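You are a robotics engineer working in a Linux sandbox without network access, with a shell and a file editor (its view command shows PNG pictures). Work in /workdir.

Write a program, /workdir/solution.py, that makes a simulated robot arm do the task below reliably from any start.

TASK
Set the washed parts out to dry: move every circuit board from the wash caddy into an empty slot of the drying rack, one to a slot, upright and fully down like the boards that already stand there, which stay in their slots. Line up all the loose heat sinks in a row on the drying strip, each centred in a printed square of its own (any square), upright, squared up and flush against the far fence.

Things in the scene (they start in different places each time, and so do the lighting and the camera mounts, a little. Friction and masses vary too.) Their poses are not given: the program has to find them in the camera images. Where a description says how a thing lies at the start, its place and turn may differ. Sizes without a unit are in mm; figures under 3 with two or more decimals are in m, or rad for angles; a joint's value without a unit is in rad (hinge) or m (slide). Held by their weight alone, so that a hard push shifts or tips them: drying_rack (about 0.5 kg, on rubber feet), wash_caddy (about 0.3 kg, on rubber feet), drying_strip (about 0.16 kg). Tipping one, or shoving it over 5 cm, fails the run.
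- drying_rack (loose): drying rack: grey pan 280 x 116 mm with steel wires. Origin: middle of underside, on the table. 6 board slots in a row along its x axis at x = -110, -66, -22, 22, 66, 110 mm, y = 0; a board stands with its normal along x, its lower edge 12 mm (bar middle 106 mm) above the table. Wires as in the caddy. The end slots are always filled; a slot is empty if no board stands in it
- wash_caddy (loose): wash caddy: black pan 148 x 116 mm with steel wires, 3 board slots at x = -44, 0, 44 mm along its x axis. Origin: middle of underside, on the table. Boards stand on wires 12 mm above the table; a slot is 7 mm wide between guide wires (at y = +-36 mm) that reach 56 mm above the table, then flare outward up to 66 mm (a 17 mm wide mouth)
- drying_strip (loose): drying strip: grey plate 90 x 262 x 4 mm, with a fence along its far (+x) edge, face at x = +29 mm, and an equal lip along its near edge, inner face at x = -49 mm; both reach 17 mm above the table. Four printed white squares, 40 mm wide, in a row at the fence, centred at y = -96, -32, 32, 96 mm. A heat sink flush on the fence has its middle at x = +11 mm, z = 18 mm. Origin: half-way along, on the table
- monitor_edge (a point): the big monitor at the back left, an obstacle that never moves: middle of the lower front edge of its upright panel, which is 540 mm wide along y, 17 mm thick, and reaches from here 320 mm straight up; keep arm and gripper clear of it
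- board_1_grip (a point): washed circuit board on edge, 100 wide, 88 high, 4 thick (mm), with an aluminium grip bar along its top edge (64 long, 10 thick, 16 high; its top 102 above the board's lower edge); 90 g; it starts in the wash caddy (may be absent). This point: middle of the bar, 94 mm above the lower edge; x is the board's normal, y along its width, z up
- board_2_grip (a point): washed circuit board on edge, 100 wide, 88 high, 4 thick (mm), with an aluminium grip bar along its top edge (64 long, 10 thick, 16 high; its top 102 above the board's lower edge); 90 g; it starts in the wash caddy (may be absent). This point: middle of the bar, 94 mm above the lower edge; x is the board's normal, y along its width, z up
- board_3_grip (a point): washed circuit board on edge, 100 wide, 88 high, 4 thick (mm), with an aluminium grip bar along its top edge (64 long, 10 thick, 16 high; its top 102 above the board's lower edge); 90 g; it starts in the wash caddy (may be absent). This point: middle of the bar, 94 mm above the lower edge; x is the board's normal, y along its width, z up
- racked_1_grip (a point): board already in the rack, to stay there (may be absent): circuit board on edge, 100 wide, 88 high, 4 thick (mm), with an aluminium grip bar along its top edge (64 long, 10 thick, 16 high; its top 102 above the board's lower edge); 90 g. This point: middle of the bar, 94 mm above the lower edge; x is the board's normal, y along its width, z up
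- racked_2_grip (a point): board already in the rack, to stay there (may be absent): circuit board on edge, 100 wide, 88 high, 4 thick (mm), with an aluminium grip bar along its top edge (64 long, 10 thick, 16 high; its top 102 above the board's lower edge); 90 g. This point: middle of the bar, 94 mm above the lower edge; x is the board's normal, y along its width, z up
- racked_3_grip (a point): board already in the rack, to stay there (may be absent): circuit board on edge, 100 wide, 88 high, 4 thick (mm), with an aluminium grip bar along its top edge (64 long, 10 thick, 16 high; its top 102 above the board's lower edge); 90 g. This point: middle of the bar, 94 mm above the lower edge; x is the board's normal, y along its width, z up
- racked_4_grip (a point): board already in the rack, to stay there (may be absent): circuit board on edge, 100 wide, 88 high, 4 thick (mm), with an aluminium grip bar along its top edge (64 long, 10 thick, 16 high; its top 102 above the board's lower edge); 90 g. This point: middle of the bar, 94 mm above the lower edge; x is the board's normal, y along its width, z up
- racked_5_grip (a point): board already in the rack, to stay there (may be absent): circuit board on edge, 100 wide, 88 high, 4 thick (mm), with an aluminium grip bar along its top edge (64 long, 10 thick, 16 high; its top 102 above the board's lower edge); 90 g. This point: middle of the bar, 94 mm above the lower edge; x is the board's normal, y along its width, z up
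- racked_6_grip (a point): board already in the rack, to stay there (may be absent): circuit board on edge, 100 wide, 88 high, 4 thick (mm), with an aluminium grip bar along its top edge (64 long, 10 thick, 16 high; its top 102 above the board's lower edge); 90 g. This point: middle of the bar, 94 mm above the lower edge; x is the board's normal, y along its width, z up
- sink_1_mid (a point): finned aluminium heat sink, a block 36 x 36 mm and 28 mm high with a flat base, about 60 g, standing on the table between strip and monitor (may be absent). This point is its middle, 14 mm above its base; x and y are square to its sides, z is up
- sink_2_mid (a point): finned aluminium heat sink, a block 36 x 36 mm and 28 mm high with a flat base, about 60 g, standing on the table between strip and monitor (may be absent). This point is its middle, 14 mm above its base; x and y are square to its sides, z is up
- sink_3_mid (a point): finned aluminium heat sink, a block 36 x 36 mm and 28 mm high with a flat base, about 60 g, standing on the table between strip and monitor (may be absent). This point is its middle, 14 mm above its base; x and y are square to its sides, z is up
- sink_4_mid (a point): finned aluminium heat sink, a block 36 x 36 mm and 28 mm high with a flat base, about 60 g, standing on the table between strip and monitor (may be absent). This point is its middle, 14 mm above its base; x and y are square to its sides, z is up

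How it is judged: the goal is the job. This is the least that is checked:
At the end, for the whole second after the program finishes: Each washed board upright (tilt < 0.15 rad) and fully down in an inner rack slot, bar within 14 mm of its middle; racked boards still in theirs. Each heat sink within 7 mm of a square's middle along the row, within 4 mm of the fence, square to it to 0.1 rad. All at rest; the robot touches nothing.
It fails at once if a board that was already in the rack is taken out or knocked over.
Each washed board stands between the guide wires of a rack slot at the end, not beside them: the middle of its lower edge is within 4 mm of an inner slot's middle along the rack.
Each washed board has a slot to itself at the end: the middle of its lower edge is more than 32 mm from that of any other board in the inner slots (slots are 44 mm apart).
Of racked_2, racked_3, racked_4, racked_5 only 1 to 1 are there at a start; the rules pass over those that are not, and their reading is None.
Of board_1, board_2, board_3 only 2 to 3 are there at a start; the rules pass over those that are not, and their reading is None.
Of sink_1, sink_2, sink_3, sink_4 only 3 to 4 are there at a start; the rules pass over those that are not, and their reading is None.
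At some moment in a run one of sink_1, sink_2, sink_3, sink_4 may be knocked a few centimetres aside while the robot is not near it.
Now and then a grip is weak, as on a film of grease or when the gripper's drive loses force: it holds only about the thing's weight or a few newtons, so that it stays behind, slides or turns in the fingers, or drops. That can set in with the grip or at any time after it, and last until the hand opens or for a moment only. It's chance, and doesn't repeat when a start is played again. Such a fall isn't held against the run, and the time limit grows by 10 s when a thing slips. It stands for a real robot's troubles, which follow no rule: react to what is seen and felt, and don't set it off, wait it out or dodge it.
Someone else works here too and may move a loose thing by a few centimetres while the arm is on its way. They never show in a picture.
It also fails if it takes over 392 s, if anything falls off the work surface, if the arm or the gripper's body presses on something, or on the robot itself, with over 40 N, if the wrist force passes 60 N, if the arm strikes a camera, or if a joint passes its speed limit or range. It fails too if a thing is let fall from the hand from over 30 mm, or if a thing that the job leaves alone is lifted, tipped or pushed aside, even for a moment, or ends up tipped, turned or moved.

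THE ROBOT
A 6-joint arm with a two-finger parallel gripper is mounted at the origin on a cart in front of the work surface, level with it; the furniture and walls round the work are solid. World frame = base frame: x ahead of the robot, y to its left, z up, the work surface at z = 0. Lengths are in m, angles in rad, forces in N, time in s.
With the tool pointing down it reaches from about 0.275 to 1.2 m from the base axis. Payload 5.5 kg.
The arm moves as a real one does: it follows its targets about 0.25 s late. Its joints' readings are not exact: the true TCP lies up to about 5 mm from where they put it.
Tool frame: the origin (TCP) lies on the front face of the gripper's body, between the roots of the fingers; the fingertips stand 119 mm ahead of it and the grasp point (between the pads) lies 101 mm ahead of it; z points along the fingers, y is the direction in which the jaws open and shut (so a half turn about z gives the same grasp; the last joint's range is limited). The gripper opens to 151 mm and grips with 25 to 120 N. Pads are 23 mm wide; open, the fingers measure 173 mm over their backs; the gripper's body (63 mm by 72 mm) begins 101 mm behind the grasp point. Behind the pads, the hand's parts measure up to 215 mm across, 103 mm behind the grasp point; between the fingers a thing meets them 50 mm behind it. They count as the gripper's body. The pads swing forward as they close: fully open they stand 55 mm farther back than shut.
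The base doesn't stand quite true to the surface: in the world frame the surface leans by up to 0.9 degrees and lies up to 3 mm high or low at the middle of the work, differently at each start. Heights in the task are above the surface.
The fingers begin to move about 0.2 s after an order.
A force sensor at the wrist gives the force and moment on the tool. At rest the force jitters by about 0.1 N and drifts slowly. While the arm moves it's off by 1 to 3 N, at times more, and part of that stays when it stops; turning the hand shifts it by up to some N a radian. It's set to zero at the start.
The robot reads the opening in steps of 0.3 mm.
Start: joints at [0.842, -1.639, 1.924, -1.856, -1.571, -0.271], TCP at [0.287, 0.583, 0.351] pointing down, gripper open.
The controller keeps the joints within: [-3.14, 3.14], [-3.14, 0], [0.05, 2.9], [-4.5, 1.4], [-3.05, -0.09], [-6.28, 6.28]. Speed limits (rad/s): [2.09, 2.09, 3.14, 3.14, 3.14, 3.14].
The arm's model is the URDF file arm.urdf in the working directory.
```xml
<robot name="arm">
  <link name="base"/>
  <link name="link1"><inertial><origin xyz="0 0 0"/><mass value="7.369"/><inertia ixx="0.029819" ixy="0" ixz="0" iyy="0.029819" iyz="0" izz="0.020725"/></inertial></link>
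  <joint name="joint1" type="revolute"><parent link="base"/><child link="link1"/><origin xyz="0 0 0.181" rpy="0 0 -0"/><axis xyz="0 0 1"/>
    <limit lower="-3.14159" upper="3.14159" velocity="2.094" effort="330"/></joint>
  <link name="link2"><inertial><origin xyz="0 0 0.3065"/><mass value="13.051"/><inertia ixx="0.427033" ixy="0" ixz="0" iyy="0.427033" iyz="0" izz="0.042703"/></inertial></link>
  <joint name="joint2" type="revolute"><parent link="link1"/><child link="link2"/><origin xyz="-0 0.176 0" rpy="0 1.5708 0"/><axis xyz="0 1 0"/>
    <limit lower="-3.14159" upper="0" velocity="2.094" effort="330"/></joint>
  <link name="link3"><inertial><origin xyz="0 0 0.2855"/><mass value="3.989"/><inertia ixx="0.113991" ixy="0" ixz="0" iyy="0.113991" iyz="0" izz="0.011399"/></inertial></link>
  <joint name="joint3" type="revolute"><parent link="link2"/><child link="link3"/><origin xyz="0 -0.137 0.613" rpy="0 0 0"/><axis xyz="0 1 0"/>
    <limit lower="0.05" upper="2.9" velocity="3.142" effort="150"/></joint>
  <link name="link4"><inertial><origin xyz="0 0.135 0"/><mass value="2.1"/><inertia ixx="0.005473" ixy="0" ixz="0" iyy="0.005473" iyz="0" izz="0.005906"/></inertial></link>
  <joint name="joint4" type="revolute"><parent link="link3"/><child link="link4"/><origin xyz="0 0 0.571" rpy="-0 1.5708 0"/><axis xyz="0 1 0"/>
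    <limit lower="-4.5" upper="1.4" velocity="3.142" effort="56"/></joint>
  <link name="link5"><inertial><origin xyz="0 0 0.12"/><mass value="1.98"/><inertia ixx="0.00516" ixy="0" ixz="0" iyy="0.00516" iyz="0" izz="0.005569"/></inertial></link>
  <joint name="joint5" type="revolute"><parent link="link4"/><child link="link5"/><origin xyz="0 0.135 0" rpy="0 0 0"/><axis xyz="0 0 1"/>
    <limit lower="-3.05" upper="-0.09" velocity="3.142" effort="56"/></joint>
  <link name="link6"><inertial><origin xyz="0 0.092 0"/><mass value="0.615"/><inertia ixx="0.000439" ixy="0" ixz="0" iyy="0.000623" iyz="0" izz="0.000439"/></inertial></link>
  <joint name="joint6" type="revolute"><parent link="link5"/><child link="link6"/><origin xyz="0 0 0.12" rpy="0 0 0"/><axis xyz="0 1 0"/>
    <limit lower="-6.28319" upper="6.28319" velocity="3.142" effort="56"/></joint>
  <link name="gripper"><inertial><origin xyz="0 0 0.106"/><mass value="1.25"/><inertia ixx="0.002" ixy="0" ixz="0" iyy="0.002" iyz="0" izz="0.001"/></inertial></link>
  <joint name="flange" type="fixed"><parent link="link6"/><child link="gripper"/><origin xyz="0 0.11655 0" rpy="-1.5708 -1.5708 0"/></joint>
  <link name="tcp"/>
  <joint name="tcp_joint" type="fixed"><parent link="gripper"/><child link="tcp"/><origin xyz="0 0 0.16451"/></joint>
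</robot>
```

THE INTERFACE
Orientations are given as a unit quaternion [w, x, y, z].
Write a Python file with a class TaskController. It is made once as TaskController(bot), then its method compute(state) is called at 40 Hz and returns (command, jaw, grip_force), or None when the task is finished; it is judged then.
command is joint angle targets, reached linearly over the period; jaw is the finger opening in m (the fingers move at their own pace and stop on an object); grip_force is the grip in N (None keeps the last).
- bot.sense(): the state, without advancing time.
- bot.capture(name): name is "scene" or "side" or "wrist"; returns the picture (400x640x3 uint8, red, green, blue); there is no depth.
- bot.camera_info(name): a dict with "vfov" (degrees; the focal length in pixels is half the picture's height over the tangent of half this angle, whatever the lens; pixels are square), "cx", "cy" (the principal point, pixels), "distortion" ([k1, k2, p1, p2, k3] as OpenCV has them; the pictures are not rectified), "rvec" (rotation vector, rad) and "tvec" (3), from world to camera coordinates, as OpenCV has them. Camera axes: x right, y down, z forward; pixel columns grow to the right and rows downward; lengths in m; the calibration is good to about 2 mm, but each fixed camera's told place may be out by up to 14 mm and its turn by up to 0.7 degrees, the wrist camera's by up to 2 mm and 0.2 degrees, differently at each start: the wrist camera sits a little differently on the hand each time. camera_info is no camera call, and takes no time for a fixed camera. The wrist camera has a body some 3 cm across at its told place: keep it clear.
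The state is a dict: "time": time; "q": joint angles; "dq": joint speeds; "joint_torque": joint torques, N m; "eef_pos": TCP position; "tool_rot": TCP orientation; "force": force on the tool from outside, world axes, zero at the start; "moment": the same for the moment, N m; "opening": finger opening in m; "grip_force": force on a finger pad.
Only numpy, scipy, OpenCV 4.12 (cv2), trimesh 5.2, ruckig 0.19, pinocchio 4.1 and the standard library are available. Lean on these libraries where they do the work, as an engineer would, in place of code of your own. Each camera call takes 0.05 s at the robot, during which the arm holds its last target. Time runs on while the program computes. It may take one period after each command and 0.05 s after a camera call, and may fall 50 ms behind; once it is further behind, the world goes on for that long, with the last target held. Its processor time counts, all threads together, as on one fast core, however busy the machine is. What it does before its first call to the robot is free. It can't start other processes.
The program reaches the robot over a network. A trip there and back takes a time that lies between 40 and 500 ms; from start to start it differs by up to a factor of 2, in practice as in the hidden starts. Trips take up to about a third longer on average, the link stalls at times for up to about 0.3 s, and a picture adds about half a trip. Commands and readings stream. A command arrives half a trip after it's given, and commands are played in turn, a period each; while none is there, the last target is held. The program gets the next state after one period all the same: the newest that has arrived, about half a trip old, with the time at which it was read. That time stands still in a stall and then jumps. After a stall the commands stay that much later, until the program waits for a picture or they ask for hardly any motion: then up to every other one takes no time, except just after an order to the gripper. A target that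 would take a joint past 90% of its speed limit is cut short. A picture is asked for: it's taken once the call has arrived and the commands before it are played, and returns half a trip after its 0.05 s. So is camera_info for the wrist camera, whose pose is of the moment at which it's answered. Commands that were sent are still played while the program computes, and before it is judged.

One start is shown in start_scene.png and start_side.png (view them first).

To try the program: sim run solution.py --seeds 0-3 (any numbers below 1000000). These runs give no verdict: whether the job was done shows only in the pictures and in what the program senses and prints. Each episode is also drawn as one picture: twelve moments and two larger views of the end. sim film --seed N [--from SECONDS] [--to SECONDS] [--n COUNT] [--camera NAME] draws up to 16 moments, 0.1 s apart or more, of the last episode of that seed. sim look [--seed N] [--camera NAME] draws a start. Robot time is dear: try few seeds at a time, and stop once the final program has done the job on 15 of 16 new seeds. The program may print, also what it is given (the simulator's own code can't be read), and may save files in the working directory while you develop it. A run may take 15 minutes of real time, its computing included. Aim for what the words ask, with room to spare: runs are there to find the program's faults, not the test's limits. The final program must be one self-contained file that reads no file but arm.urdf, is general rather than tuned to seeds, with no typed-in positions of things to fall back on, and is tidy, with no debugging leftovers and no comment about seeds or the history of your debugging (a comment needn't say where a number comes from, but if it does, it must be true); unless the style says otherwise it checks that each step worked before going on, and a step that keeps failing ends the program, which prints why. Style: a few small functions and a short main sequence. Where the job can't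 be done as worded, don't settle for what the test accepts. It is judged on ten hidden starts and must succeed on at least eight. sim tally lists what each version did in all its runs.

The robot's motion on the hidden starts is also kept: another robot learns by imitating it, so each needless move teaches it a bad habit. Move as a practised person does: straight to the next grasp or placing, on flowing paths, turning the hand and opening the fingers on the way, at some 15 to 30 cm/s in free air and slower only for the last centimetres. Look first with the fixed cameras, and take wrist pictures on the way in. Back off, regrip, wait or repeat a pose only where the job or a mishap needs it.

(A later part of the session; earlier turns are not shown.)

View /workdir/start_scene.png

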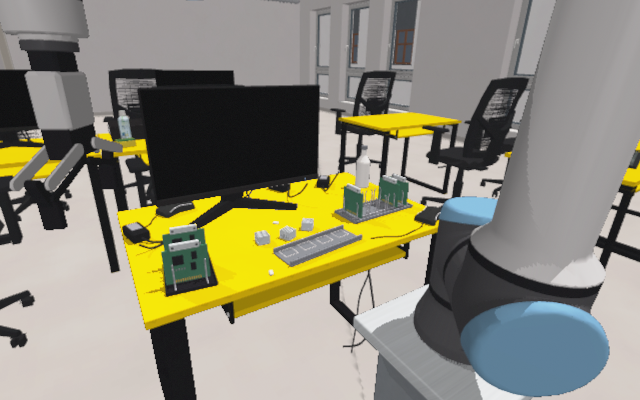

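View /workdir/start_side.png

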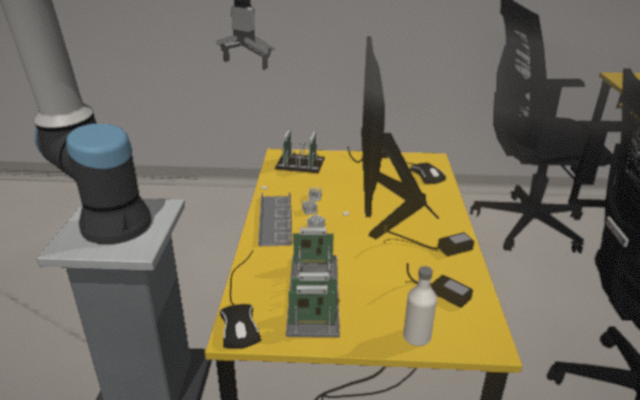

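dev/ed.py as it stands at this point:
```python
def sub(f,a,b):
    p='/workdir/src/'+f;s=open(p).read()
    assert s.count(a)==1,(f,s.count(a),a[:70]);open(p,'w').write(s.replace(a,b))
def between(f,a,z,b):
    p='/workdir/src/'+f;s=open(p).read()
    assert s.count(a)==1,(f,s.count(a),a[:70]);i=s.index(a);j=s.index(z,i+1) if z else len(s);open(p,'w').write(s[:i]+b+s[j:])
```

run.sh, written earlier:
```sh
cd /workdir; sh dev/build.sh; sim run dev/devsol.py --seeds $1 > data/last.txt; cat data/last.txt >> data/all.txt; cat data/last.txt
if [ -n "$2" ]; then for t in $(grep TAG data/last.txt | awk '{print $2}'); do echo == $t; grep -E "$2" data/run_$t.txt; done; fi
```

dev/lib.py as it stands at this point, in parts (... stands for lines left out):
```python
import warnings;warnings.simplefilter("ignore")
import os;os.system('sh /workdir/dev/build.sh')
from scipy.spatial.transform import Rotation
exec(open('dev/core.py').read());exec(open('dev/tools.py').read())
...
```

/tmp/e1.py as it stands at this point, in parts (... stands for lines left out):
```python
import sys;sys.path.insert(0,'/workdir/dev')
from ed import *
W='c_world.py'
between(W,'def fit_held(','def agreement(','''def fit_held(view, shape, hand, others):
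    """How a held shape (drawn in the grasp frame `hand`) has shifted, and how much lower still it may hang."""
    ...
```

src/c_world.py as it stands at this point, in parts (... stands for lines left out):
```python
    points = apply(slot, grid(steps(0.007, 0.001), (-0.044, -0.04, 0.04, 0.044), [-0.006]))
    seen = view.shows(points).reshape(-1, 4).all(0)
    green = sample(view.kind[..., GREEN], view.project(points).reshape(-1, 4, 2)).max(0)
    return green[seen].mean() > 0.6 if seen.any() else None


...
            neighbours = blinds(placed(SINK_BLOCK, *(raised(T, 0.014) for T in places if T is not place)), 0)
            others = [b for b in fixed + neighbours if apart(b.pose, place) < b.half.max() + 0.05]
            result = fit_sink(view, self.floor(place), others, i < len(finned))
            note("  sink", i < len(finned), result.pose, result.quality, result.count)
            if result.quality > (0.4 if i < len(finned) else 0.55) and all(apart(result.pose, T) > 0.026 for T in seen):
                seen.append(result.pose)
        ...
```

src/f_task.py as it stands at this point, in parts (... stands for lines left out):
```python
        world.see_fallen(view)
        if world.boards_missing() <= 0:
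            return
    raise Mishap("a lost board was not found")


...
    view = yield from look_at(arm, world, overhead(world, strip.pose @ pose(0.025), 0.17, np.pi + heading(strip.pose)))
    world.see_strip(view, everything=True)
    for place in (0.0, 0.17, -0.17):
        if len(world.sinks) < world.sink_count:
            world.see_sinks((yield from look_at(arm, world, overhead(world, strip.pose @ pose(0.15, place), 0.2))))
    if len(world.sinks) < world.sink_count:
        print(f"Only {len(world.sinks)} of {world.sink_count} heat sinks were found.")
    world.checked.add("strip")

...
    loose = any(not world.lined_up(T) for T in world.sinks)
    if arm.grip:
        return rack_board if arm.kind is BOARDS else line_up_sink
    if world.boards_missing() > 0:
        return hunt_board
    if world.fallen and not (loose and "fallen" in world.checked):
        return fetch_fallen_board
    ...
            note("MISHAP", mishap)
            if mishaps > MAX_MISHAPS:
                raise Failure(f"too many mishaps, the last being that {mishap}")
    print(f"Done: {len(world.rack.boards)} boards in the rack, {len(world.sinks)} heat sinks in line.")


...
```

```bash
cd /workdir; cat > /tmp/e2.py <<'E'
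import sys;sys.path.insert(0,'/workdir/dev')
from ed import *
W='c_world.py';T='f_task.py'
sub(W,"return green[seen].mean() > 0.6 if","return bool(green[seen].mean() > 0.6) if")
sub(W,'''            note("  sink", i <''','''            for S in (S for S in self.sinks if i < len(finned) and apart(S, place) < 0.012):
                again = fit(view, SINK, S, NUDGED, others, (3, 2))      # most likely it is where it was put
                result = again if again.quality > max(0.5, result.quality - 0.06) else result
            note("  sink", i <''')
sub(T,'''    raise Mishap("a lost board was not found")''','''    world.checked.add("lost board")
    raise Mishap("a lost board was not found")''')
sub(T,'''    if world.boards_missing() > 0:
        return hunt_board''','''    if world.boards_missing() > 0 and "lost board" not in world.checked:
        return hunt_board''')
sub(T,'''    print(f"Done''','''    if world.boards_missing() > 0 or len(world.sinks) < world.sink_count:
        raise Failure("a board or a heat sink has gone missing; all the others are in place")
    print(f"Done''')
sub(T,'''    if len(world.sinks) < world.sink_count:
        print(f"Only {len(world.sinks)} of {world.sink_count} heat sinks were found.")
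''','')
E
python /tmp/e2.py; sh dev/run.sh 2-5 'MISH|held|grip|put|Trace|strip \['
```

```text
seed 2: stopped at 370.78 s: the program stopped with an error, or used up its computing time (370.78 s, 9.25 s of it while the program computed)
  peaks (forces smoothed over 0.04 s; joint_speed as a share of its limit): {'wrist_N': 6.96, 'joint_speed': 0.39}; upsets: ['sink_1 was moved 19 mm at 4.7 s', 'sink_4 knocked at 67.9 s']
  printed:
    Traceback (most recent call last):
      File "/workdir/dev/devsol.py", line 1380, in _timed
        t=time.process_time();o=_c(self,state);t=time.process_time()-t
                                ~~^^^^^^^^^^^^
      File "/workdir/dev/devsol.py", line 1376, in compute
        if out is None or len(LOG)>8: pickle.dump(('l',list(LOG)),PK); LOG.clear()
                                      ~~~~~~~~~~~^^^^^^^^^^^^^^^^^^^^
    OSError: [Errno 27] File too large
    TAG 22514445
    59.5 s: a heat sink is not where it was
    Traceback (most recent call last):
      File "/workdir/dev/devsol.py", line 1373, in compute
        try: out=_TC.compute(self,state)
                 ~~~~~~~~~~~^^^^^^^^^^^^
      File "/workdir/dev/devsol.py", line 1339, in compute
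        next(self.steps)
        ~~~~^^^^^^^^^^^^
      File "/workdir/dev/devsol.py", line 1319, in job
        yield from step(arm, world)
      File "/workdir/dev/devsol.py", line 1243, in fetch_sink
        view = yield from look_at(arm, world, overhead(world, sink, LOOK_HEIGHT, turn))
               ^^^^^^^^^^^^^^^^^^^^^^^^^^^^^^^^^^^^^^^^^^^^^^^^^^^^^^^^^^^^^^^^^^^^^^^^
      File "/workdir/dev/devsol.py", line 1050, in look_at
        view = yield from arm.look()
               ^^^^^^^^^^^^^^^^^^^^^
      File "/workdir/dev/devsol.py", line 893, in look
        return View(picture, self.lens, tool @ self.mount, placed(fingers(self.state["opening"]), tool))
      File "/workdir/dev/devsol.py", line 1367, in _init
        pickle.dump(('v',(NOW[0],picture,info,camera,[tuple(b) for b in hand])),PK); note('VIEW',NV[0]); NV[0]+=1; _vi(self,picture,info,camera,hand)
        ~~~~~~~~~~~^^^^^^^^^^^^^^^^^^^^^^^^^^^^^^^^^^^^^^^^^^^^^^^^^^^^^^^^^^^^^^^^
    OSError: [Errno 27] File too large
seed 3: ran (92.27 s, 4.97 s of it while the program computed)
  peaks (forces smoothed over 0.04 s; joint_speed as a share of its limit): {'wrist_N': 42.66, 'joint_speed': 0.6}; upsets: ['sink_1 was moved 25 mm at 7.2 s', 'sink_4 knocked at 34.5 s']
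  printed:
    TAG 22514450
    90.8 s: a heat sink is not where it was
    Done: 6 boards in the rack, 4 heat sinks in line.
seed 4: ran (58.73 s, 3.57 s of it while the program computed)
  peaks (forces smoothed over 0.04 s; joint_speed as a share of its limit): {'wrist_N': 4.84, 'joint_speed': 0.45}
  printed:
    TAG 22514445
    Done: 6 boards in the rack, 3 heat sinks in line.
seed 5: ran (55.82 s, 3.34 s of it while the program computed)
  peaks (forces smoothed over 0.04 s; joint_speed as a share of its limit): {'wrist_N': 4.78, 'joint_speed': 0.41}
  printed:
    TAG 22514448
    Done: 5 boards in the rack, 4 heat sinks in line.
seed 2 drawn, picture: /workdir/pics/film_27_2.png
seed 3 drawn, picture: /workdir/pics/film_27_3.png
seed 4 drawn, picture: /workdir/pics/film_27_4.png
seed 5 drawn, picture: /workdir/pics/film_27_5.png
4 run
== 22514445
   5.1 grip True True 0 0.009 [-0.17   0.014  2.623] [481.9 310.8 206.8 | -3.141 0.000 1.321]
   8.6   held firm [0.5 -1.2 0.0 | -0.001 -0.000 -0.001] 0.878 loose [-1.0 -1.0 3.3 | -0.001 -0.021 -0.001] 0.894
  10.8 put True [ 3.477  0.035 -1.159] 0.009 26.453
  16.3 grip True True 0 0.009 [-0.099 -0.532  2.556] [439.7 320.5 205.8 | 3.140 0.002 1.320]
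  19.7   held firm [0.2 -0.3 0.0 | -0.000 -0.001 -0.001] 0.904 loose [-0.5 -0.2 1.6 | -0.001 -0.018 -0.002] 0.848
  21.9 put True [ 2.718  0.497 -1.583] 0.009 26.619
  27.0 grip True True 0 0.009 [-0.081 -0.098  2.917] [523.4 293.3 207.0 | 3.141 0.005 1.319]
  30.1   held firm [0.3 -0.2 0.0 | -0.001 -0.000 -0.001] 0.874 loose [-0.6 -0.1 2.1 | -0.000 -0.011 -0.001] 0.830
  32.3 put True [ 3.325  0.149 -1.345] 0.009 26.494
  38.2 grip True True 0 0.035 [ 3.411 -0.189  0.543] [573.6 7.3 124.4 | -3.135 0.004 2.709]
  39.4   held firm [0.5 -0.1 0.1 | 0.000 -0.001 -0.001] 1.000 loose [-0.2 0.1 1.5 | 0.000 -0.007 -0.001] 1.000
  39.4 strip [456.4 66.2 1.2 | -0.009 0.003 -0.005] 0.953 []
  41.2 put True [ 2.956 -0.011 -1.524] 0.035 25.852
  45.2 grip True True 0 0.035 [-3.966  0.998 17.398] [566.4 86.3 124.2 | -3.136 0.003 -3.067]
  46.5   held firm [0.4 -0.0 0.1 | 0.000 -0.000 -0.000] 1.000 loose [-0.1 0.0 1.1 | 0.000 -0.002 -0.001] 0.999
  46.5 strip [457.6 66.3 1.1 | -0.006 -0.002 -0.006] 0.935 []
  48.3 put True [ 3.285  0.08  -0.75 ] 0.035 21.457
  52.3 grip True True 0 0.035 [-3.114 -0.88  17.386] [545.4 180.1 123.9 | -3.136 0.004 2.845]
  53.5   held firm [0.5 -0.1 0.1 | 0.000 -0.001 -0.001] 1.000 loose [0.0 -0.0 0.9 | 0.001 -0.009 -0.001] 1.000
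  53.5 strip [458.2 66.1 1.8 | -0.006 -0.003 -0.004] 0.958 []
  55.2 put True [ 3.471  0.026 -0.74 ] 0.035 25.820
  56.9 strip [458.0 65.7 0.6 | -0.011 -0.000 -0.005] 0.984 ['[11.1 31.7 17.6 | 0.001 -0.005 1.569]True', '[11.4 -32.7 16.4 | 0.006 -0.002 1.575]True', '[11.7 -97.2 15.2 | 0.011 -0.002 1.571]True']
  55.9 grip True True 0 0.035 [ 0.114  1.547 -0.052] [608.4 232.5 123.6 | 3.137 0.007 3.139]
  57.0 put True [-0.366  1.78  -0.809] 0.035 26.041
  59.0 MISHAP a heat sink is not where it was
  62.8 grip True True 0 0.035 [-7.722  0.666 17.834] [575.9 167.6 123.2 | 3.137 0.007 3.135]
  63.9   held firm [0.3 -0.1 -0.0 | -0.000 -0.002 0.000] 0.974 loose [0.5 -0.1 -0.5 | -0.000 -0.018 0.000] 0.980
  63.9 strip [487.0 94.1 -0.1 | 0.008 -0.005 -0.084] 0.967 []
  65.8 put True [-0.865  1.396 -1.005] 0.035 26.005
  70.2 grip True True 0 0.035 [-7.615 -0.057 17.521] [608.5 231.2 124.2 | 3.138 0.001 3.133]
  71.4   held firm [0.4 -0.1 -0.0 | -0.000 -0.003 0.000] 0.986 loose [0.4 -0.1 -0.2 | -0.000 -0.024 0.000] 0.988
  71.4 strip [486.9 94.0 0.2 | 0.004 0.000 -0.084] 0.982 ['[-20.3 63.3 17.2 | -0.001 0.000 1.577]False', '[9.1 35.0 15.8 | 0.002 -0.000 1.568]True']
  73.5 put True [-1.039  1.406 -0.545] 0.035 26.110
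  78.0 grip True True 5 0.035 [-4.993  0.954 20.419] [431.2 161.1 129.4 | 3.138 0.352 3.065]
  79.2   held firm [-1.2 0.1 -0.0 | 0.000 -0.003 -0.000] 0.894 loose [-1.6 0.1 1.3 | 0.000 -0.029 -0.000] 0.903
  79.2 strip [487.9 94.4 0.5 | 0.004 0.002 -0.087] 0.971 []
  81.0 put True [-0.827  0.947 -1.303] 0.035 26.111
  85.2 grip True True 0 0.035 [-0.192  2.195  1.064] [608.0 230.4 124.2 | 3.138 0.000 3.126]
  86.4 put True [-0.12   1.927 -1.094] 0.035 26.058
  90.4 grip True True 0 0.035 [2.786 1.439 3.711] [607.7 229.2 124.3 | 3.138 0.001 3.138]
  91.6 put True [-0.658  1.216 -1.221] 0.035 26.085
  95.7 grip True True 0 0.035 [-0.211  2.321  1.016] [607.5 228.3 124.2 | 3.138 0.002 3.139]
  96.9 put True [-0.797  1.316 -1.126] 0.035 26.106
 100.9 grip True True 0 0.035 [-0.283  1.92   1.042] [607.2 227.0 124.0 | 3.138 0.002 3.134]
 102.1 put True [-1.154  1.237 -0.891] 0.035 26.137
 106.1 grip True True 0 0.035 [-0.323  2.175  0.882] [607.0 226.0 123.9 | 3.138 0.002 3.138]
 107.4 put True [-0.78   1.318 -1.368] 0.035 26.113
 111.4 grip True True 0 0.035 [-7.545 -0.108 16.864] [606.4 224.8 123.8 | 3.137 0.005 3.131]
 112.6 put True [-0.445  1.217 -1.434] 0.035 26.036
 116.7 grip True True 0 0.035 [-7.688  0.078 17.167] [606.3 223.8 123.6 | 3.138 0.006 3.139]
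 117.9 put True [-0.889  1.575 -0.458] 0.035 26.114
 122.0 grip True True 0 0.035 [-0.37   2.118  0.941] [606.1 222.5 124.4 | 3.138 0.001 3.130]
 123.2 put True [-1.037  1.302 -1.336] 0.035 26.135
 127.2 grip True True 0 0.035 [-7.767  0.306 18.125] [605.9 221.5 124.2 | 3.138 -0.001 3.131]
 128.4 put True [-0.757  1.289 -1.8  ] 0.035 26.110
 132.6 grip True True 0 0.035 [-7.854 -0.163 17.205] [605.3 220.4 124.3 | 3.138 0.001 3.131]
 133.8 put True [-0.595  0.124 -1.212] 0.035 26.080
 137.8 grip True True 0 0.035 [-0.25   2.183  0.947] [605.1 219.4 124.1 | 3.138 0.002 3.137]
 139.1 put True [-0.603  1.777 -1.727] 0.035 26.104
 143.2 grip True True 0 0.035 [-0.388  1.888  0.94 ] [604.4 218.2 123.3 | 3.138 0.005 3.131]
 144.4 put True [-0.67   1.48  -0.961] 0.035 26.094
 148.5 grip True True 0 0.035 [ 0.003  1.366 -0.544] [604.2 217.1 123.7 | 3.138 0.005 3.136]
 149.7 put True [-0.39   1.758  0.804] 0.035 26.041
 153.9 grip True True 0 0.035 [-0.155  1.252 -0.59 ] [603.9 215.9 123.9 | 3.138 0.004 3.136]
 155.1 put True [-1.056  1.65  -0.905] 0.035 26.044
 159.1 grip True True 0 0.035 [-0.437  2.143  1.171] [604.0 214.7 124.0 | 3.138 0.003 -3.142]
 160.3 put True [-0.536  1.392 -1.641] 0.035 26.056
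 164.4 grip True True 0 0.035 [-7.562 -0.556 17.559] [604.0 213.4 124.3 | 3.138 -0.001 3.135]
 165.6 put True [-1.337  0.617 -1.399] 0.035 26.129
 169.7 grip True True 0 0.035 [2.678 1.401 3.28 ] [603.6 212.4 124.2 | 3.138 -0.000 3.138]
 170.9 put True [-0.632  1.    -1.404] 0.035 26.088
 174.9 grip True True 0 0.035 [-0.033  1.915  1.005] [603.2 211.2 124.2 | 3.138 0.002 3.135]
 176.2 put True [-0.776  0.812 -1.749] 0.035 26.112
 180.2 grip True True 0 0.035 [3.003 1.466 3.31 ] [603.1 210.2 124.0 | 3.138 0.002 3.140]
 181.4 put True [-0.733  1.219 -1.023] 0.035 26.042
 185.4 grip True True 0 0.035 [-7.849 -0.093 16.985] [602.8 208.9 123.9 | 3.137 0.002 3.140]
 186.6 put True [-0.756  0.782 -1.142] 0.035 26.119
 190.7 grip True True 0 0.035 [-0.274  2.317  0.968] [602.6 207.9 123.9 | 3.138 0.003 3.138]
 191.9 put True [-0.875  1.322 -1.575] 0.035 26.107
 195.9 grip True True 0 0.035 [-0.204  2.23   1.227] [602.2 206.7 123.8 | 3.138 0.004 3.130]
 196.4 put False [-0.576  1.341 -0.327] 0.036 3.024
 200.4 grip True True 0 0.035 [0.012 2.35  1.157] [602.2 206.1 123.5 | 3.138 0.006 3.129]
 201.6 put True [-1.18   1.673 -0.964] 0.035 26.020
 205.6 grip True True 0 0.035 [3.098 1.366 3.581] [601.8 204.9 123.7 | 3.138 0.005 3.136]
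 206.8 put True [-1.049  1.352 -1.446] 0.035 26.048
 210.9 grip True True 0 0.035 [-7.803  0.576 17.402] [602.0 203.8 123.9 | 3.138 -0.000 3.138]
 212.1 put True [-0.687  1.296 -1.011] 0.035 26.051
 216.1 grip True True 0 0.035 [2.814 1.643 3.806] [601.7 202.6 124.3 | 3.138 -0.001 3.133]
 217.3 put True [-0.587  1.578 -0.768] 0.035 26.123
 221.3 grip True True 0 0.035 [-7.822  0.513 18.199] [601.3 201.6 124.1 | 3.138 0.001 3.138]
 222.5 put True [-0.842  0.872 -0.734] 0.035 26.101
 226.5 grip True True 0 0.035 [-8.17   0.208 17.236] [601.0 200.4 124.0 | 3.138 0.002 3.132]
 227.7 put True [-0.972  1.522 -1.546] 0.035 26.093
 231.7 grip True True 0 0.035 [-7.896  0.684 17.586] [600.8 199.4 123.8 | 3.138 0.002 3.139]
 232.9 put True [-1.2    1.346 -1.213] 0.035 26.020
 236.9 grip True True 0 0.035 [-7.973 -0.38  17.848] [600.4 198.1 123.9 | 3.137 0.003 3.136]
 238.1 put True [-0.791  1.521 -1.013] 0.035 26.132
 242.2 grip True True 0 0.035 [-0.415  2.255  0.872] [600.3 197.1 123.8 | 3.138 0.003 3.141]
 243.4 put True [-0.88   1.799 -1.292] 0.035 26.018
 247.4 grip True True 0 0.035 [-7.72   0.082 17.159] [600.0 195.8 123.6 | 3.138 0.004 3.134]
 247.8 put False [-0.597  1.277 -0.874] 0.036 3.252
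 251.8 grip True True 0 0.035 [2.892 1.156 3.371] [599.7 195.2 123.4 | 3.138 0.005 3.135]
 253.0 put True [-0.649  1.281 -1.434] 0.035 25.993
 257.1 grip True True 0 0.035 [2.92  1.184 3.719] [599.7 194.0 123.6 | 3.138 0.003 3.141]
 258.3 put True [-1.151  1.478 -0.922] 0.035 26.075
 262.4 grip True True 0 0.035 [-0.143  2.092  0.721] [599.7 192.9 123.8 | 3.138 -0.000 3.139]
 263.6 put True [-0.986  1.547 -0.953] 0.035 26.012
 267.6 grip True True 0 0.035 [2.997 1.981 3.172] [599.4 191.7 124.3 | 3.138 -0.001 3.135]
 268.8 put True [-1.299  1.862 -1.226] 0.035 26.099
 272.8 grip True True 0 0.035 [-7.777  0.353 18.255] [599.2 190.8 124.1 | 3.138 0.001 3.138]
 274.0 put True [-0.508  1.611 -1.666] 0.035 26.075
 278.1 grip True True 0 0.035 [-0.478  2.086  0.976] [598.8 189.6 124.0 | 3.138 0.001 3.131]
 279.3 put True [-1.019  1.403 -1.259] 0.035 26.017
 283.3 grip True True 0 0.035 [-7.864  0.576 17.27 ] [598.6 188.6 123.9 | 3.138 0.002 3.139]
 284.5 put True [-0.393  1.292 -1.031] 0.035 26.027
 288.7 grip True True 0 0.035 [-7.939  0.233 17.737] [598.4 187.4 123.8 | 3.137 0.002 3.140]
 289.9 put True [-0.484  1.217 -1.222] 0.035 26.076
 293.9 grip True True 0 0.035 [-0.191  2.511  0.924] [598.3 186.4 123.7 | 3.138 0.003 3.138]
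 295.1 put True [-0.317  1.634 -1.392] 0.035 26.069
 299.1 grip True True 0 0.035 [-7.442  0.784 16.912] [597.8 185.2 123.5 | 3.137 0.004 3.129]
 300.3 put True [-0.472  1.432 -1.047] 0.035 26.005
 304.4 grip True True 0 0.035 [-0.346  2.086  0.81 ] [597.7 184.2 123.3 | 3.138 0.005 3.139]
 305.6 put True [-0.779  1.172 -0.507] 0.035 26.058
 309.6 grip True True 0 0.035 [-8.162  0.615 17.513] [597.3 183.0 123.8 | 3.138 0.003 3.131]
 310.8 put True [-0.283  1.112 -1.031] 0.035 26.012
 314.8 grip True True 0 0.035 [-0.512  2.226  0.902] [597.4 182.0 123.9 | 3.138 -0.001 3.138]
 316.0 put True [-1.052  1.717 -1.158] 0.035 26.003
 320.1 grip True True 0 0.035 [3.03  1.398 3.803] [597.1 180.9 124.2 | 3.138 0.000 3.136]
 321.3 put True [-0.746  1.394 -1.408] 0.035 26.015
 325.3 grip True True 0 0.035 [-0.315  2.445  1.009] [596.9 179.9 123.9 | 3.138 0.000 3.136]
 326.5 put True [-0.766  1.521 -1.148] 0.035 26.064
 330.5 grip True True 0 0.035 [-0.764  2.049  0.909] [596.6 178.8 123.8 | 3.138 0.002 3.133]
 331.7 put True [-1.085  1.8   -1.265] 0.035 25.993
 335.8 grip True True 0 0.035 [2.984 1.391 3.979] [596.3 177.7 123.5 | 3.138 0.002 3.139]
 337.0 put True [-0.315  1.864 -1.096] 0.035 25.974
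 341.0 grip True True 0 0.035 [2.431 1.821 3.432] [596.1 176.6 123.6 | 3.137 0.003 3.138]
 342.2 put True [-1.439  1.822 -1.088] 0.035 26.002
 346.2 grip True True 0 0.035 [2.726 1.443 3.442] [595.8 175.5 123.5 | 3.138 0.004 3.136]
 347.5 put True [-0.687  1.462 -0.977] 0.035 26.003
 351.5 grip True True 0 0.035 [-0.091  2.279  1.202] [595.7 174.3 123.5 | 3.138 0.004 3.140]
 352.7 put True [-0.391  1.433 -0.958] 0.035 26.008
 356.7 grip True True 0 0.035 [2.931 1.134 3.525] [595.4 173.2 123.3 | 3.138 0.005 3.136]
 357.9 put True [-0.334  1.741 -0.677] 0.035 25.982
 362.0 grip True True 0 0.035 [-0.463  2.494  1.075] [595.3 172.1 123.5 | 3.138 0.003 3.140]
 363.2 put True [-1.512  1.855 -0.935] 0.035 25.996
 367.3 grip True True 0 0.035 [-0.467  2.607  0.989] [595.3 171.0 123.7 | 3.138 0.000 3.140]
 368.5 put True [-1.121  1.871 -1.216] 0.035 26.003
 370.2 Traceback (most recent call last):
  File "/workdir/dev/devsol.py", line 1373, in compute
    try: out=_TC.compute(self,state)
  File "/workdir/dev/devsol.py", line 1339, in compute
== 22514450
   5.2 grip True True 0 0.009 [ 0.685 -0.244  2.53 ] [485.3 406.4 204.9 | 3.141 -0.001 1.470]
   9.0   held firm [-2.8 -1.3 -0.0 | -0.001 -0.000 0.001] 0.598 loose [-4.6 -1.1 2.3 | -0.002 0.007 0.001] 0.743
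  11.4 put True [-1.427 -0.21  -1.22 ] 0.009 26.297
  17.5 grip True True 0 0.009 [ 0.42  -0.203  4.238] [442.1 407.7 204.5 | 3.141 -0.001 1.467]
  21.2   held firm [0.4 -0.4 0.0 | -0.001 -0.000 0.001] 0.661 loose [-0.4 -0.2 2.5 | -0.002 0.000 0.001] 0.689
< truncated lines 214-220 >
...7 strip [429.5 60.7 -3.9 | -0.002 -0.004 0.002] 0.955 []
  44.6 put True [-0.846  0.02  -1.227] 0.035 25.771
  49.0 grip True True 0 0.035 [2.792 0.387 3.299] [538.8 130.7 120.7 | -3.140 0.009 2.888]
  50.4   held firm [0.6 -0.1 0.0 | -0.000 -0.001 0.000] 0.570 loose [0.5 0.0 0.1 | -0.000 -0.029 -0.000] 0.574
  50.4 strip [430.3 60.7 -4.0 | -0.001 -0.010 0.004] 0.929 []
  52.3 put True [-1.067 -0.18  -0.961] 0.035 25.848
  58.0 grip True True 10 0.035 [-2.178  0.747 15.551] [560.7 227.0 93.6 | 3.134 -0.785 1.643]
  61.3 put True [-0.884 -1.608 -1.253] 0.035 25.531
  66.6 grip True True 0 0.035 [-10.087   1.374  21.22 ] [519.8 26.4 120.3 | 3.141 0.009 2.845]
  67.7   held firm [0.3 0.1 0.0 | -0.000 -0.001 -0.000] 0.631 loose [0.1 0.1 0.0 | -0.000 -0.034 -0.000] 0.634
  67.7 strip [431.0 60.7 -3.8 | -0.001 -0.009 0.005] 0.952 []
  69.7 put True [-1.145 -0.097 -0.982] 0.035 25.663
  75.6 grip True True 8 0.035 [-0.403  0.22   3.084] [558.1 196.1 101.4 | 3.130 -0.782 1.581]
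  78.6 put True [-0.838  0.042 -1.89 ] 0.035 25.290
  83.4 grip True True 0 0.035 [2.313 0.317 3.143] [561.3 280.4 121.2 | -3.140 0.007 3.141]
  84.9   held firm [-0.2 0.1 -0.0 | -0.000 -0.000 0.000] 0.693 loose [0.9 -0.0 -1.8 | -0.000 -0.030 0.000] 0.690
  84.9 strip [431.6 60.0 -2.5 | -0.004 -0.005 0.003] 0.979 []
  86.9 put True [-1.644 -0.424 -0.594] 0.035 25.923
  88.9 strip [431.1 59.7 -4.9 | -0.006 -0.004 0.003] 0.999 ['[11.8 -98.3 13.7 | 0.001 -0.005 1.575]True', '[10.4 95.2 18.4 | 0.004 0.000 0.010]True', '[11.3 -32.9 15.1 | 0.000 -0.006 1.581]True', '[3.6 28.4 18.3 | -0.000 -0.005 1.571]False']
  90.3 MISHAP a heat sink is not where it was
== 22514445
   5.1 grip True True 0 0.009 [-0.17   0.014  2.623] [481.9 310.8 206.8 | -3.141 0.000 1.321]
   8.6   held firm [0.5 -1.2 0.0 | -0.001 -0.000 -0.001] 0.878 loose [-1.0 -1.0 3.3 | -0.001 -0.021 -0.001] 0.894
  10.8 put True [ 3.477  0.035 -1.159] 0.009 26.453
  16.3 grip True True 0 0.009 [-0.099 -0.532  2.556] [439.7 320.5 205.8 | 3.140 0.002 1.320]
  19.7   held firm [0.2 -0.3 0.0 | -0.000 -0.001 -0.001] 0.904 loose [-0.5 -0.2 1.6 | -0.001 -0.018 -0.002] 0.848
  21.9 put True [ 2.718  0.497 -1.583] 0.009 26.619
  27.0 grip True True 0 0.009 [-0.081 -0.098  2.917] [523.4 293.3 207.0 | 3.141 0.005 1.319]
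  30.1   held firm [0.3 -0.2 0.0 | -0.001 -0.000 -0.001] 0.874 loose [-0.6 -0.1 2.1 | -0.000 -0.011 -0.001] 0.830
  32.3 put True [ 3.325  0.149 -1.345] 0.009 26.494
  38.2 grip True True 0 0.035 [ 3.411 -0.189  0.543] [573.6 7.3 124.4 | -3.135 0.004 2.709]
  39.4   held firm [0.5 -0.1 0.1 | 0.000 -0.001 -0.001] 1.000 loose [-0.2 0.1 1.5 | 0.000 -0.007 -0.001] 1.000
  39.4 strip [456.4 66.2 1.2 | -0.009 0.003 -0.005] 0.953 []
  41.2 put True [ 2.956 -0.011 -1.524] 0.035 25.852
  45.2 grip True True 0 0.035 [-3.966  0.998 17.398] [566.4 86.3 124.2 | -3.136 0.003 -3.067]
  46.5   held firm [0.4 -0.0 0.1 | 0.000 -0.000 -0.000] 1.000 loose [-0.1 0.0 1.1 | 0.000 -0.002 -0.001] 0.999
  46.5 strip [457.6 66.3 1.1 | -0.006 -0.002 -0.006] 0.935 []
  48.3 put True [ 3.285  0.08  -0.75 ] 0.035 21.457
  52.3 grip True True 0 0.035 [-3.114 -0.88  17.386] [545.4 180.1 123.9 | -3.136 0.004 2.845]
  53.5   held firm [0.5 -0.1 0.1 | 0.000 -0.001 -0.001] 1.000 loose [0.0 -0.0 0.9 | 0.001 -0.009 -0.001] 1.000
  53.5 strip [458.2 66.1 1.8 | -0.006 -0.003 -0.004] 0.958 []
  55.2 put True [ 3.471  0.026 -0.74 ] 0.035 25.820
  56.9 strip [458.0 65.7 0.6 | -0.011 -0.000 -0.005] 0.984 ['[11.1 31.7 17.6 | 0.001 -0.005 1.569]True', '[11.4 -32.7 16.4 | 0.006 -0.002 1.575]True', '[11.7 -97.2 15.2 | 0.011 -0.002 1.571]True']
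  55.9 grip True True 0 0.035 [ 0.114  1.547 -0.052] [608.4 232.5 123.6 | 3.137 0.007 3.139]
  57.0 put True [-0.366  1.78  -0.809] 0.035 26.041
  59.0 MISHAP a heat sink is not where it was
  62.8 grip True True 0 0.035 [-7.722  0.666 17.834] [575.9 167.6 123.2 | 3.137 0.007 3.135]
  63.9   held firm [0.3 -0.1 -0.0 | -0.000 -0.002 0.000] 0.974 loose [0.5 -0.1 -0.5 | -0.000 -0.018 0.000] 0.980
  63.9 strip [487.0 94.1 -0.1 | 0.008 -0.005 -0.084] 0.967 []
  65.8 put True [-0.865  1.396 -1.005] 0.035 26.005
  70.2 grip True True 0 0.035 [-7.615 -0.057 17.521] [608.5 231.2 124.2 | 3.138 0.001 3.133]
  71.4   held firm [0.4 -0.1 -0.0 | -0.000 -0.003 0.000] 0.986 loose [0.4 -0.1 -0.2 | -0.000 -0.024 0.000] 0.988
  71.4 strip [486.9 94.0 0.2 | 0.004 0.000 -0.084] 0.982 ['[-20.3 63.3 17.2 | -0.001 0.000 1.577]False', '[9.1 35.0 15.8 | 0.002 -0.000 1.568]True']
  73.5 put True [-1.039  1.406 -0.545] 0.035 26.110
  78.0 grip True True 5 0.035 [-4.993  0.954 20.419] [431.2 161.1 129.4 | 3.138 0.352 3.065]
  79.2   held firm [-1.2 0.1 -0.0 | 0.000 -0.003 -0.000] 0.894 loose [-1.6 0.1 1.3 | 0.000 -0.029 -0.000] 0.903
  79.2 strip [487.9 94.4 0.5 | 0.004 0.002 -0.087] 0.971 []
  81.0 put True [-0.827  0.947 -1.303] 0.035 26.111
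  85.2 grip True True 0 0.035 [-0.192  2.195  1.064] [608.0 230.4 124.2 | 3.138 0.000 3.126]
  86.4 put True [-0.12   1.927 -1.094] 0.035 26.058
  90.4 grip True True 0 0.035 [2.786 1.439 3.711] [607.7 229.2 124.3 | 3.138 0.001 3.138]
  91.6 put True [-0.658  1.216 -1.221] 0.035 26.085
  95.7 grip True True 0 0.035 [-0.211  2.321  1.016] [607.5 228.3 124.2 | 3.138 0.002 3.139]
  96.9 put True [-0.797  1.316 -1.126] 0.035 26.106
 100.9 grip True True 0 0.035 [-0.283  1.92   1.042] [607.2 227.0 124.0 | 3.138 0.002 3.134]
 102.1 put True [-1.154  1.237 -0.891] 0.035 26.137
 106.1 grip True True 0 0.035 [-0.323  2.175  0.882] [607.0 226.0 123.9 | 3.138 0.002 3.138]
 107.4 put True [-0.78   1.318 -1.368] 0.035 26.113
 111.4 grip True True 0 0.035 [-7.545 -0.108 16.864] [606.4 224.8 123.8 | 3.137 0.005 3.131]
 112.6 put True [-0.445  1.217 -1.434] 0.035 26.036
 116.7 grip True True 0 0.035 [-7.688  0.078 17.167] [606.3 223.8 123.6 | 3.138 0.006 3.139]
 117.9 put True [-0.889  1.575 -0.458] 0.035 26.114
 122.0 grip True True 0 0.035 [-0.37   2.118  0.941] [606.1 222.5 124.4 | 3.138 0.001 3.130]
 123.2 put True [-1.037  1.302 -1.336] 0.035 26.135
 127.2 grip True True 0 0.035 [-7.767  0.306 18.125] [605.9 221.5 124.2 | 3.138 -0.001 3.131]
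 128.4 put True [-0.757  1.289 -1.8  ] 0.035 26.110
 132.6 grip True True 0 0.035 [-7.854 -0.163 17.205] [605.3 220.4 124.3 | 3.138 0.001 3.131]
 133.8 put True [-0.595  0.124 -1.212] 0.035 26.080
 137.8 grip True True 0 0.035 [-0.25   2.183  0.947] [605.1 219.4 124.1 | 3.138 0.002 3.137]
 139.1 put True [-0.603  1.777 -1.727] 0.035 26.104
 143.2 grip True True 0 0.035 [-0.388  1.888  0.94 ] [604.4 218.2 123.3 | 3.138 0.005 3.131]
 144.4 put True [-0.67   1.48  -0.961] 0.035 26.094
 148.5 grip True True 0 0.035 [ 0.003  1.366 -0.544] [604.2 217.1 123.7 | 3.138 0.005 3.136]
 149.7 put True [-0.39   1.758  0.804] 0.035 26.041
 153.9 grip True True 0 0.035 [-0.155  1.252 -0.59 ] [603.9 215.9 123.9 | 3.138 0.004 3.136]
 155.1 put True [-1.056  1.65  -0.905] 0.035 26.044
 159.1 grip True True 0 0.035 [-0.437  2.143  1.171] [604.0 214.7 124.0 | 3.138 0.003 -3.142]
 160.3 put True [-0.536  1.392 -1.641] 0.035 26.056
 164.4 grip True True 0 0.035 [-7.562 -0.556 17.559] [604.0 213.4 124.3 | 3.138 -0.001 3.135]
 165.6 put True [-1.337  0.617 -1.399] 0.035 26.129
 169.7 grip True True 0 0.035 [2.678 1.401 3.28 ] [603.6 212.4 124.2 | 3.138 -0.000 3.138]
 170.9 put True [-0.632  1.    -1.404] 0.035 26.088
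 174.9 grip True True 0 0.035 [-0.033  1.915  1.005] [603.2 211.2 124.2 | 3.138 0.002 3.135]
 176.2 put True [-0.776  0.812 -1.749] 0.035 26.112
 180.2 grip True True 0 0.035 [3.003 1.466 3.31 ] [603.1 210.2 124.0 | 3.138 0.002 3.140]
 181.4 put True [-0.733  1.219 -1.023] 0.035 26.042
 185.4 grip True True 0 0.035 [-7.849 -0.093 16.985] [602.8 208.9 123.9 | 3.137 0.002 3.140]
 186.6 put True [-0.756  0.782 -1.142] 0.035 26.119
 190.7 grip True True 0 0.035 [-0.274  2.317  0.968] [602.6 207.9 123.9 | 3.138 0.003 3.138]
 191.9 put True [-0.875  1.322 -1.575] 0.035 26.107
 195.9 grip True True 0 0.035 [-0.204  2.23   1.227] [602.2 206.7 123.8 | 3.138 0.004 3.130]
 196.4 put False [-0.576  1.341 -0.327] 0.036 3.024
 200.4 grip True True 0 0.035 [0.012 2.35  1.157] [602.2 206.1 123.5 | 3.138 0.006 3.129]
 201.6 put True [-1.18   1.673 -0.964] 0.035 26.020
 205.6 grip True True 0 0.035 [3.098 1.366 3.581] [601.8 204.9 123.7 | 3.138 0.005 3.136]
 206.8 put True [-1.049  1.352 -1.446] 0.035 26.048
 210.9 grip True True 0 0.035 [-7.803  0.576 17.402] [602.0 203.8 123.9 | 3.138 -0.000 3.138]
 212.1 put True [-0.687  1.296 -1.011] 0.035 26.051
 216.1 grip True True 0 0.035 [2.814 1.643 3.806] [601.7 202.6 124.3 | 3.138 -0.001 3.133]
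 217.3 put True [-0.587  1.578 -0.768] 0.035 26.123
 221.3 grip True True 0 0.035 [-7.822  0.513 18.199] [601.3 201.6 124.1 | 3.138 0.001 3.138]
 222.5 put True [-0.842  0.872 -0.734] 0.035 26.101
 226.5 grip True True 0 0.035 [-8.17   0.208 17.236] [601.0 200.4 124.0 | 3.138 0.002 3.132]
 227.7 put True [-0.972  1.522 -1.546] 0.035 26.093
 231.7 grip True True 0 0.035 [-7.896  0.684 17.586] [600.8 199.4 123.8 | 3.138 0.002 3.139]
 232.9 put True [-1.2    1.346 -1.213] 0.035 26.020
 236.9 grip True True 0 0.035 [-7.973 -0.38  17.848] [600.4 198.1 123.9 | 3.137 0.003 3.136]
 238.1 put True [-0.791  1.521 -1.013] 0.035 26.132
 242.2 grip True True 0 0.035 [-0.415  2.255  0.872] [600.3 197.1 123.8 | 3.138 0.003 3.141]
 243.4 put True [-0.88   1.799 -1.292] 0.035 26.018
 247.4 grip True True 0 0.035 [-7.72   0.082 17.159] [600.0 195.8 123.6 | 3.138 0.004 3.134]
 247.8 put False [-0.597  1.277 -0.874] 0.036 3.252
 251.8 grip True True 0 0.035 [2.892 1.156 3.371] [599.7 195.2 123.4 | 3.138 0.005 3.135]
 253.0 put True [-0.649  1.281 -1.434] 0.035 25.993
 257.1 grip True True 0 0.035 [2.92  1.184 3.719] [599.7 194.0 123.6 | 3.138 0.003 3.141]
 258.3 put True [-1.151  1.478 -0.922] 0.035 26.075
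 262.4 grip True True 0 0.035 [-0.143  2.092  0.721] [599.7 192.9 123.8 | 3.138 -0.000 3.139]
 263.6 put True [-0.986  1.547 -0.953] 0.035 26.012
 267.6 grip True True 0 0.035 [2.997 1.981 3.172] [599.4 191.7 124.3 | 3.138 -0.001 3.135]
 268.8 put True [-1.299  1.862 -1.226] 0.035 26.099
 272.8 grip True True 0 0.035 [-7.777  0.353 18.255] [599.2 190.8 124.1 | 3.138 0.001 3.138]
 274.0 put True [-0.508  1.611 -1.666] 0.035 26.075
 278.1 grip True True 0 0.035 [-0.478  2.086  0.976] [598.8 189.6 124.0 | 3.138 0.001 3.131]
 279.3 put True [-1.019  1.403 -1.259] 0.035 26.017
 283.3 grip True True 0 0.035 [-7.864  0.576 17.27 ] [598.6 188.6 123.9 | 3.138 0.002 3.139]
 284.5 put True [-0.393  1.292 -1.031] 0.035 26.027
 288.7 grip True True 0 0.035 [-7.939  0.233 17.737] [598.4 187.4 123.8 | 3.137 0.002 3.140]
 289.9 put True [-0.484  1.217 -1.222] 0.035 26.076
 293.9 grip True True 0 0.035 [-0.191  2.511  0.924] [598.3 186.4 123.7 | 3.138 0.003 3.138]
 295.1 put True [-0.317  1.634 -1.392] 0.035 26.069
 299.1 grip True True 0 0.035 [-7.442  0.784 16.912] [597.8 185.2 123.5 | 3.137 0.004 3.129]
 300.3 put True [-0.472  1.432 -1.047] 0.035 26.005
 304.4 grip True True 0 0.035 [-0.346  2.086  0.81 ] [597.7 184.2 123.3 | 3.138 0.005 3.139]
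 305.6 put True [-0.779  1.172 -0.507] 0.035 26.058
 309.6 grip True True 0 0.035 [-8.162  0.615 17.513] [597.3 183.0 123.8 | 3.138 0.003 3.131]
 310.8 put True [-0.283  1.112 -1.031] 0.035 26.012
 314.8 grip True True 0 0.035 [-0.512  2.226  0.902] [597.4 182.0 123.9 | 3.138 -0.001 3.138]
 316.0 put True [-1.052  1.717 -1.158] 0.035 26.003
 320.1 grip True True 0 0.035 [3.03  1.398 3.803] [597.1 180.9 124.2 | 3.138 0.000 3.136]
 321.3 put True [-0.746  1.394 -1.408] 0.035 26.015
 325.3 grip True True 0 0.035 [-0.315  2.445  1.009] [596.9 179.9 123.9 | 3.138 0.000 3.136]
 326.5 put True [-0.766  1.521 -1.148] 0.035 26.064
 330.5 grip True True 0 0.035 [-0.764  2.049  0.909] [596.6 178.8 123.8 | 3.138 0.002 3.133]
 331.7 put True [-1.085  1.8   -1.265] 0.035 25.993
 335.8 grip True True 0 0.035 [2.984 1.391 3.979] [596.3 177.7 123.5 | 3.138 0.002 3.139]
 337.0 put True [-0.315  1.864 -1.096] 0.035 25.974
 341.0 grip True True 0 0.035 [2.431 1.821 3.432] [596.1 176.6 123.6 | 3.137 0.003 3.138]
 342.2 put True [-1.439  1.822 -1.088] 0.035 26.002
 346.2 grip True True 0 0.035 [2.726 1.443 3.442] [595.8 175.5 123.5 | 3.138 0.004 3.136]
 347.5 put True [-0.687  1.462 -0.977] 0.035 26.003
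 351.5 grip True True 0 0.035 [-0.091  2.279  1.202] [595.7 174.3 123.5 | 3.138 0.004 3.140]
 352.7 put True [-0.391  1.433 -0.958] 0.035 26.008
 356.7 grip True True 0 0.035 [2.931 1.134 3.525] [595.4 173.2 123.3 | 3.138 0.005 3.136]
 357.9 put True [-0.334  1.741 -0.677] 0.035 25.982
 362.0 grip True True 0 0.035 [-0.463  2.494  1.075] [595.3 172.1 123.5 | 3.138 0.003 3.140]
 363.2 put True [-1.512  1.855 -0.935] 0.035 25.996
 367.3 grip True True 0 0.035 [-0.467  2.607  0.989] [595.3 171.0 123.7 | 3.138 0.000 3.140]
 368.5 put True [-1.121  1.871 -1.216] 0.035 26.003
 370.2 Traceback (most recent call last):
  File "/workdir/dev/devsol.py", line 1373, in compute
    try: out=_TC.compute(self,state)
  File "/workdir/dev/devsol.py", line 1339, in compute
== 22514448
   5.2 grip True True 0 0.009 [-0.536 -0.453  3.742] [504.1 338.9 207.7 | 3.141 -0.003 1.468]
   8.6   held firm [0.7 -0.6 0.0 | -0.001 0.000 0.001] 0.879 loose [-0.9 -0.4 3.9 | -0.001 -0.015 0.001] 0.882
  10.8 put True [-0.516 -2.472 -1.134] 0.009 26.528
  16.5 grip True True 0 0.009 [-0.189 -0.657  3.035] [417.2 345.5 207.9 | -3.140 -0.010 1.465]
  19.9   held firm [0.4 -0.3 0.0 | -0.001 0.000 0.000] 0.910 loose [-1.4 -0.0 4.2 | -0.002 -0.023 0.001] 0.830
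  22.1 put True [-0.286 -2.046 -1.319] 0.009 26.468
  27.9 grip True True 0 0.035 [ 0.445 -2.48   0.456] [510.3 -28.0 120.1 | 3.134 0.005 3.088]
  28.9   held firm [0.1 -0.1 0.1 | 0.000 -0.001 -0.000] 0.999 loose [-0.6 0.2 1.5 | -0.000 -0.013 -0.000] 0.999
  28.9 strip [433.0 70.0 -1.8 | 0.007 0.002 -0.069] 0.956 []
  30.7 put True [-0.213 -2.024 -0.851] 0.035 25.892
  34.9 grip True True 0 0.035 [ 3.365 -3.946  2.947] [546.7 56.3 121.1 | 3.134 0.007 -2.912]
  36.1   held firm [-0.1 0.1 -0.0 | -0.000 -0.001 0.000] 0.995 loose [-0.0 0.1 -0.3 | -0.000 -0.003 0.000] 0.999
  36.1 strip [433.1 69.9 -1.9 | 0.009 -0.003 -0.069] 0.944 []
  37.8 put True [-0.843 -2.827 -1.142] 0.035 26.061
  42.2 grip True True 0 0.035 [ 0.652 -2.159  0.966] [537.8 144.8 122.2 | 3.134 0.008 -2.801]
  43.4   held firm [0.1 0.1 0.0 | -0.000 -0.002 0.000] 0.999 loose [-0.5 0.1 1.2 | -0.000 -0.015 0.000] 0.999
  43.4 strip [433.6 69.8 -1.7 | 0.009 -0.002 -0.069] 0.977 []
  45.2 put True [-0.493 -2.412 -0.662] 0.035 26.068
  49.2 grip True True 0 0.035 [ 0.254 -3.302 -0.625] [522.6 211.2 122.5 | 3.134 0.005 -2.887]
  50.3   held firm [-0.0 -0.0 -0.0 | -0.000 -0.003 0.000] 0.999 loose [-0.1 -0.1 -0.0 | -0.000 -0.016 0.000] 0.999
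  50.3 strip [433.9 69.7 -1.5 | 0.009 0.001 -0.071] 0.992 []
  52.1 put True [-0.969 -2.636 -0.735] 0.035 25.946
  53.9 strip [433.5 69.0 -3.0 | 0.006 0.001 -0.070] 0.994 ['[10.8 31.9 18.5 | -0.000 -0.001 1.576]True', '[10.7 -32.2 18.4 | -0.002 -0.002 1.568]True', '[11.5 -97.3 15.0 | 0.008 0.004 1.575]True', '[10.7 96.3 18.2 | 0.000 -0.001 1.572]True']
```

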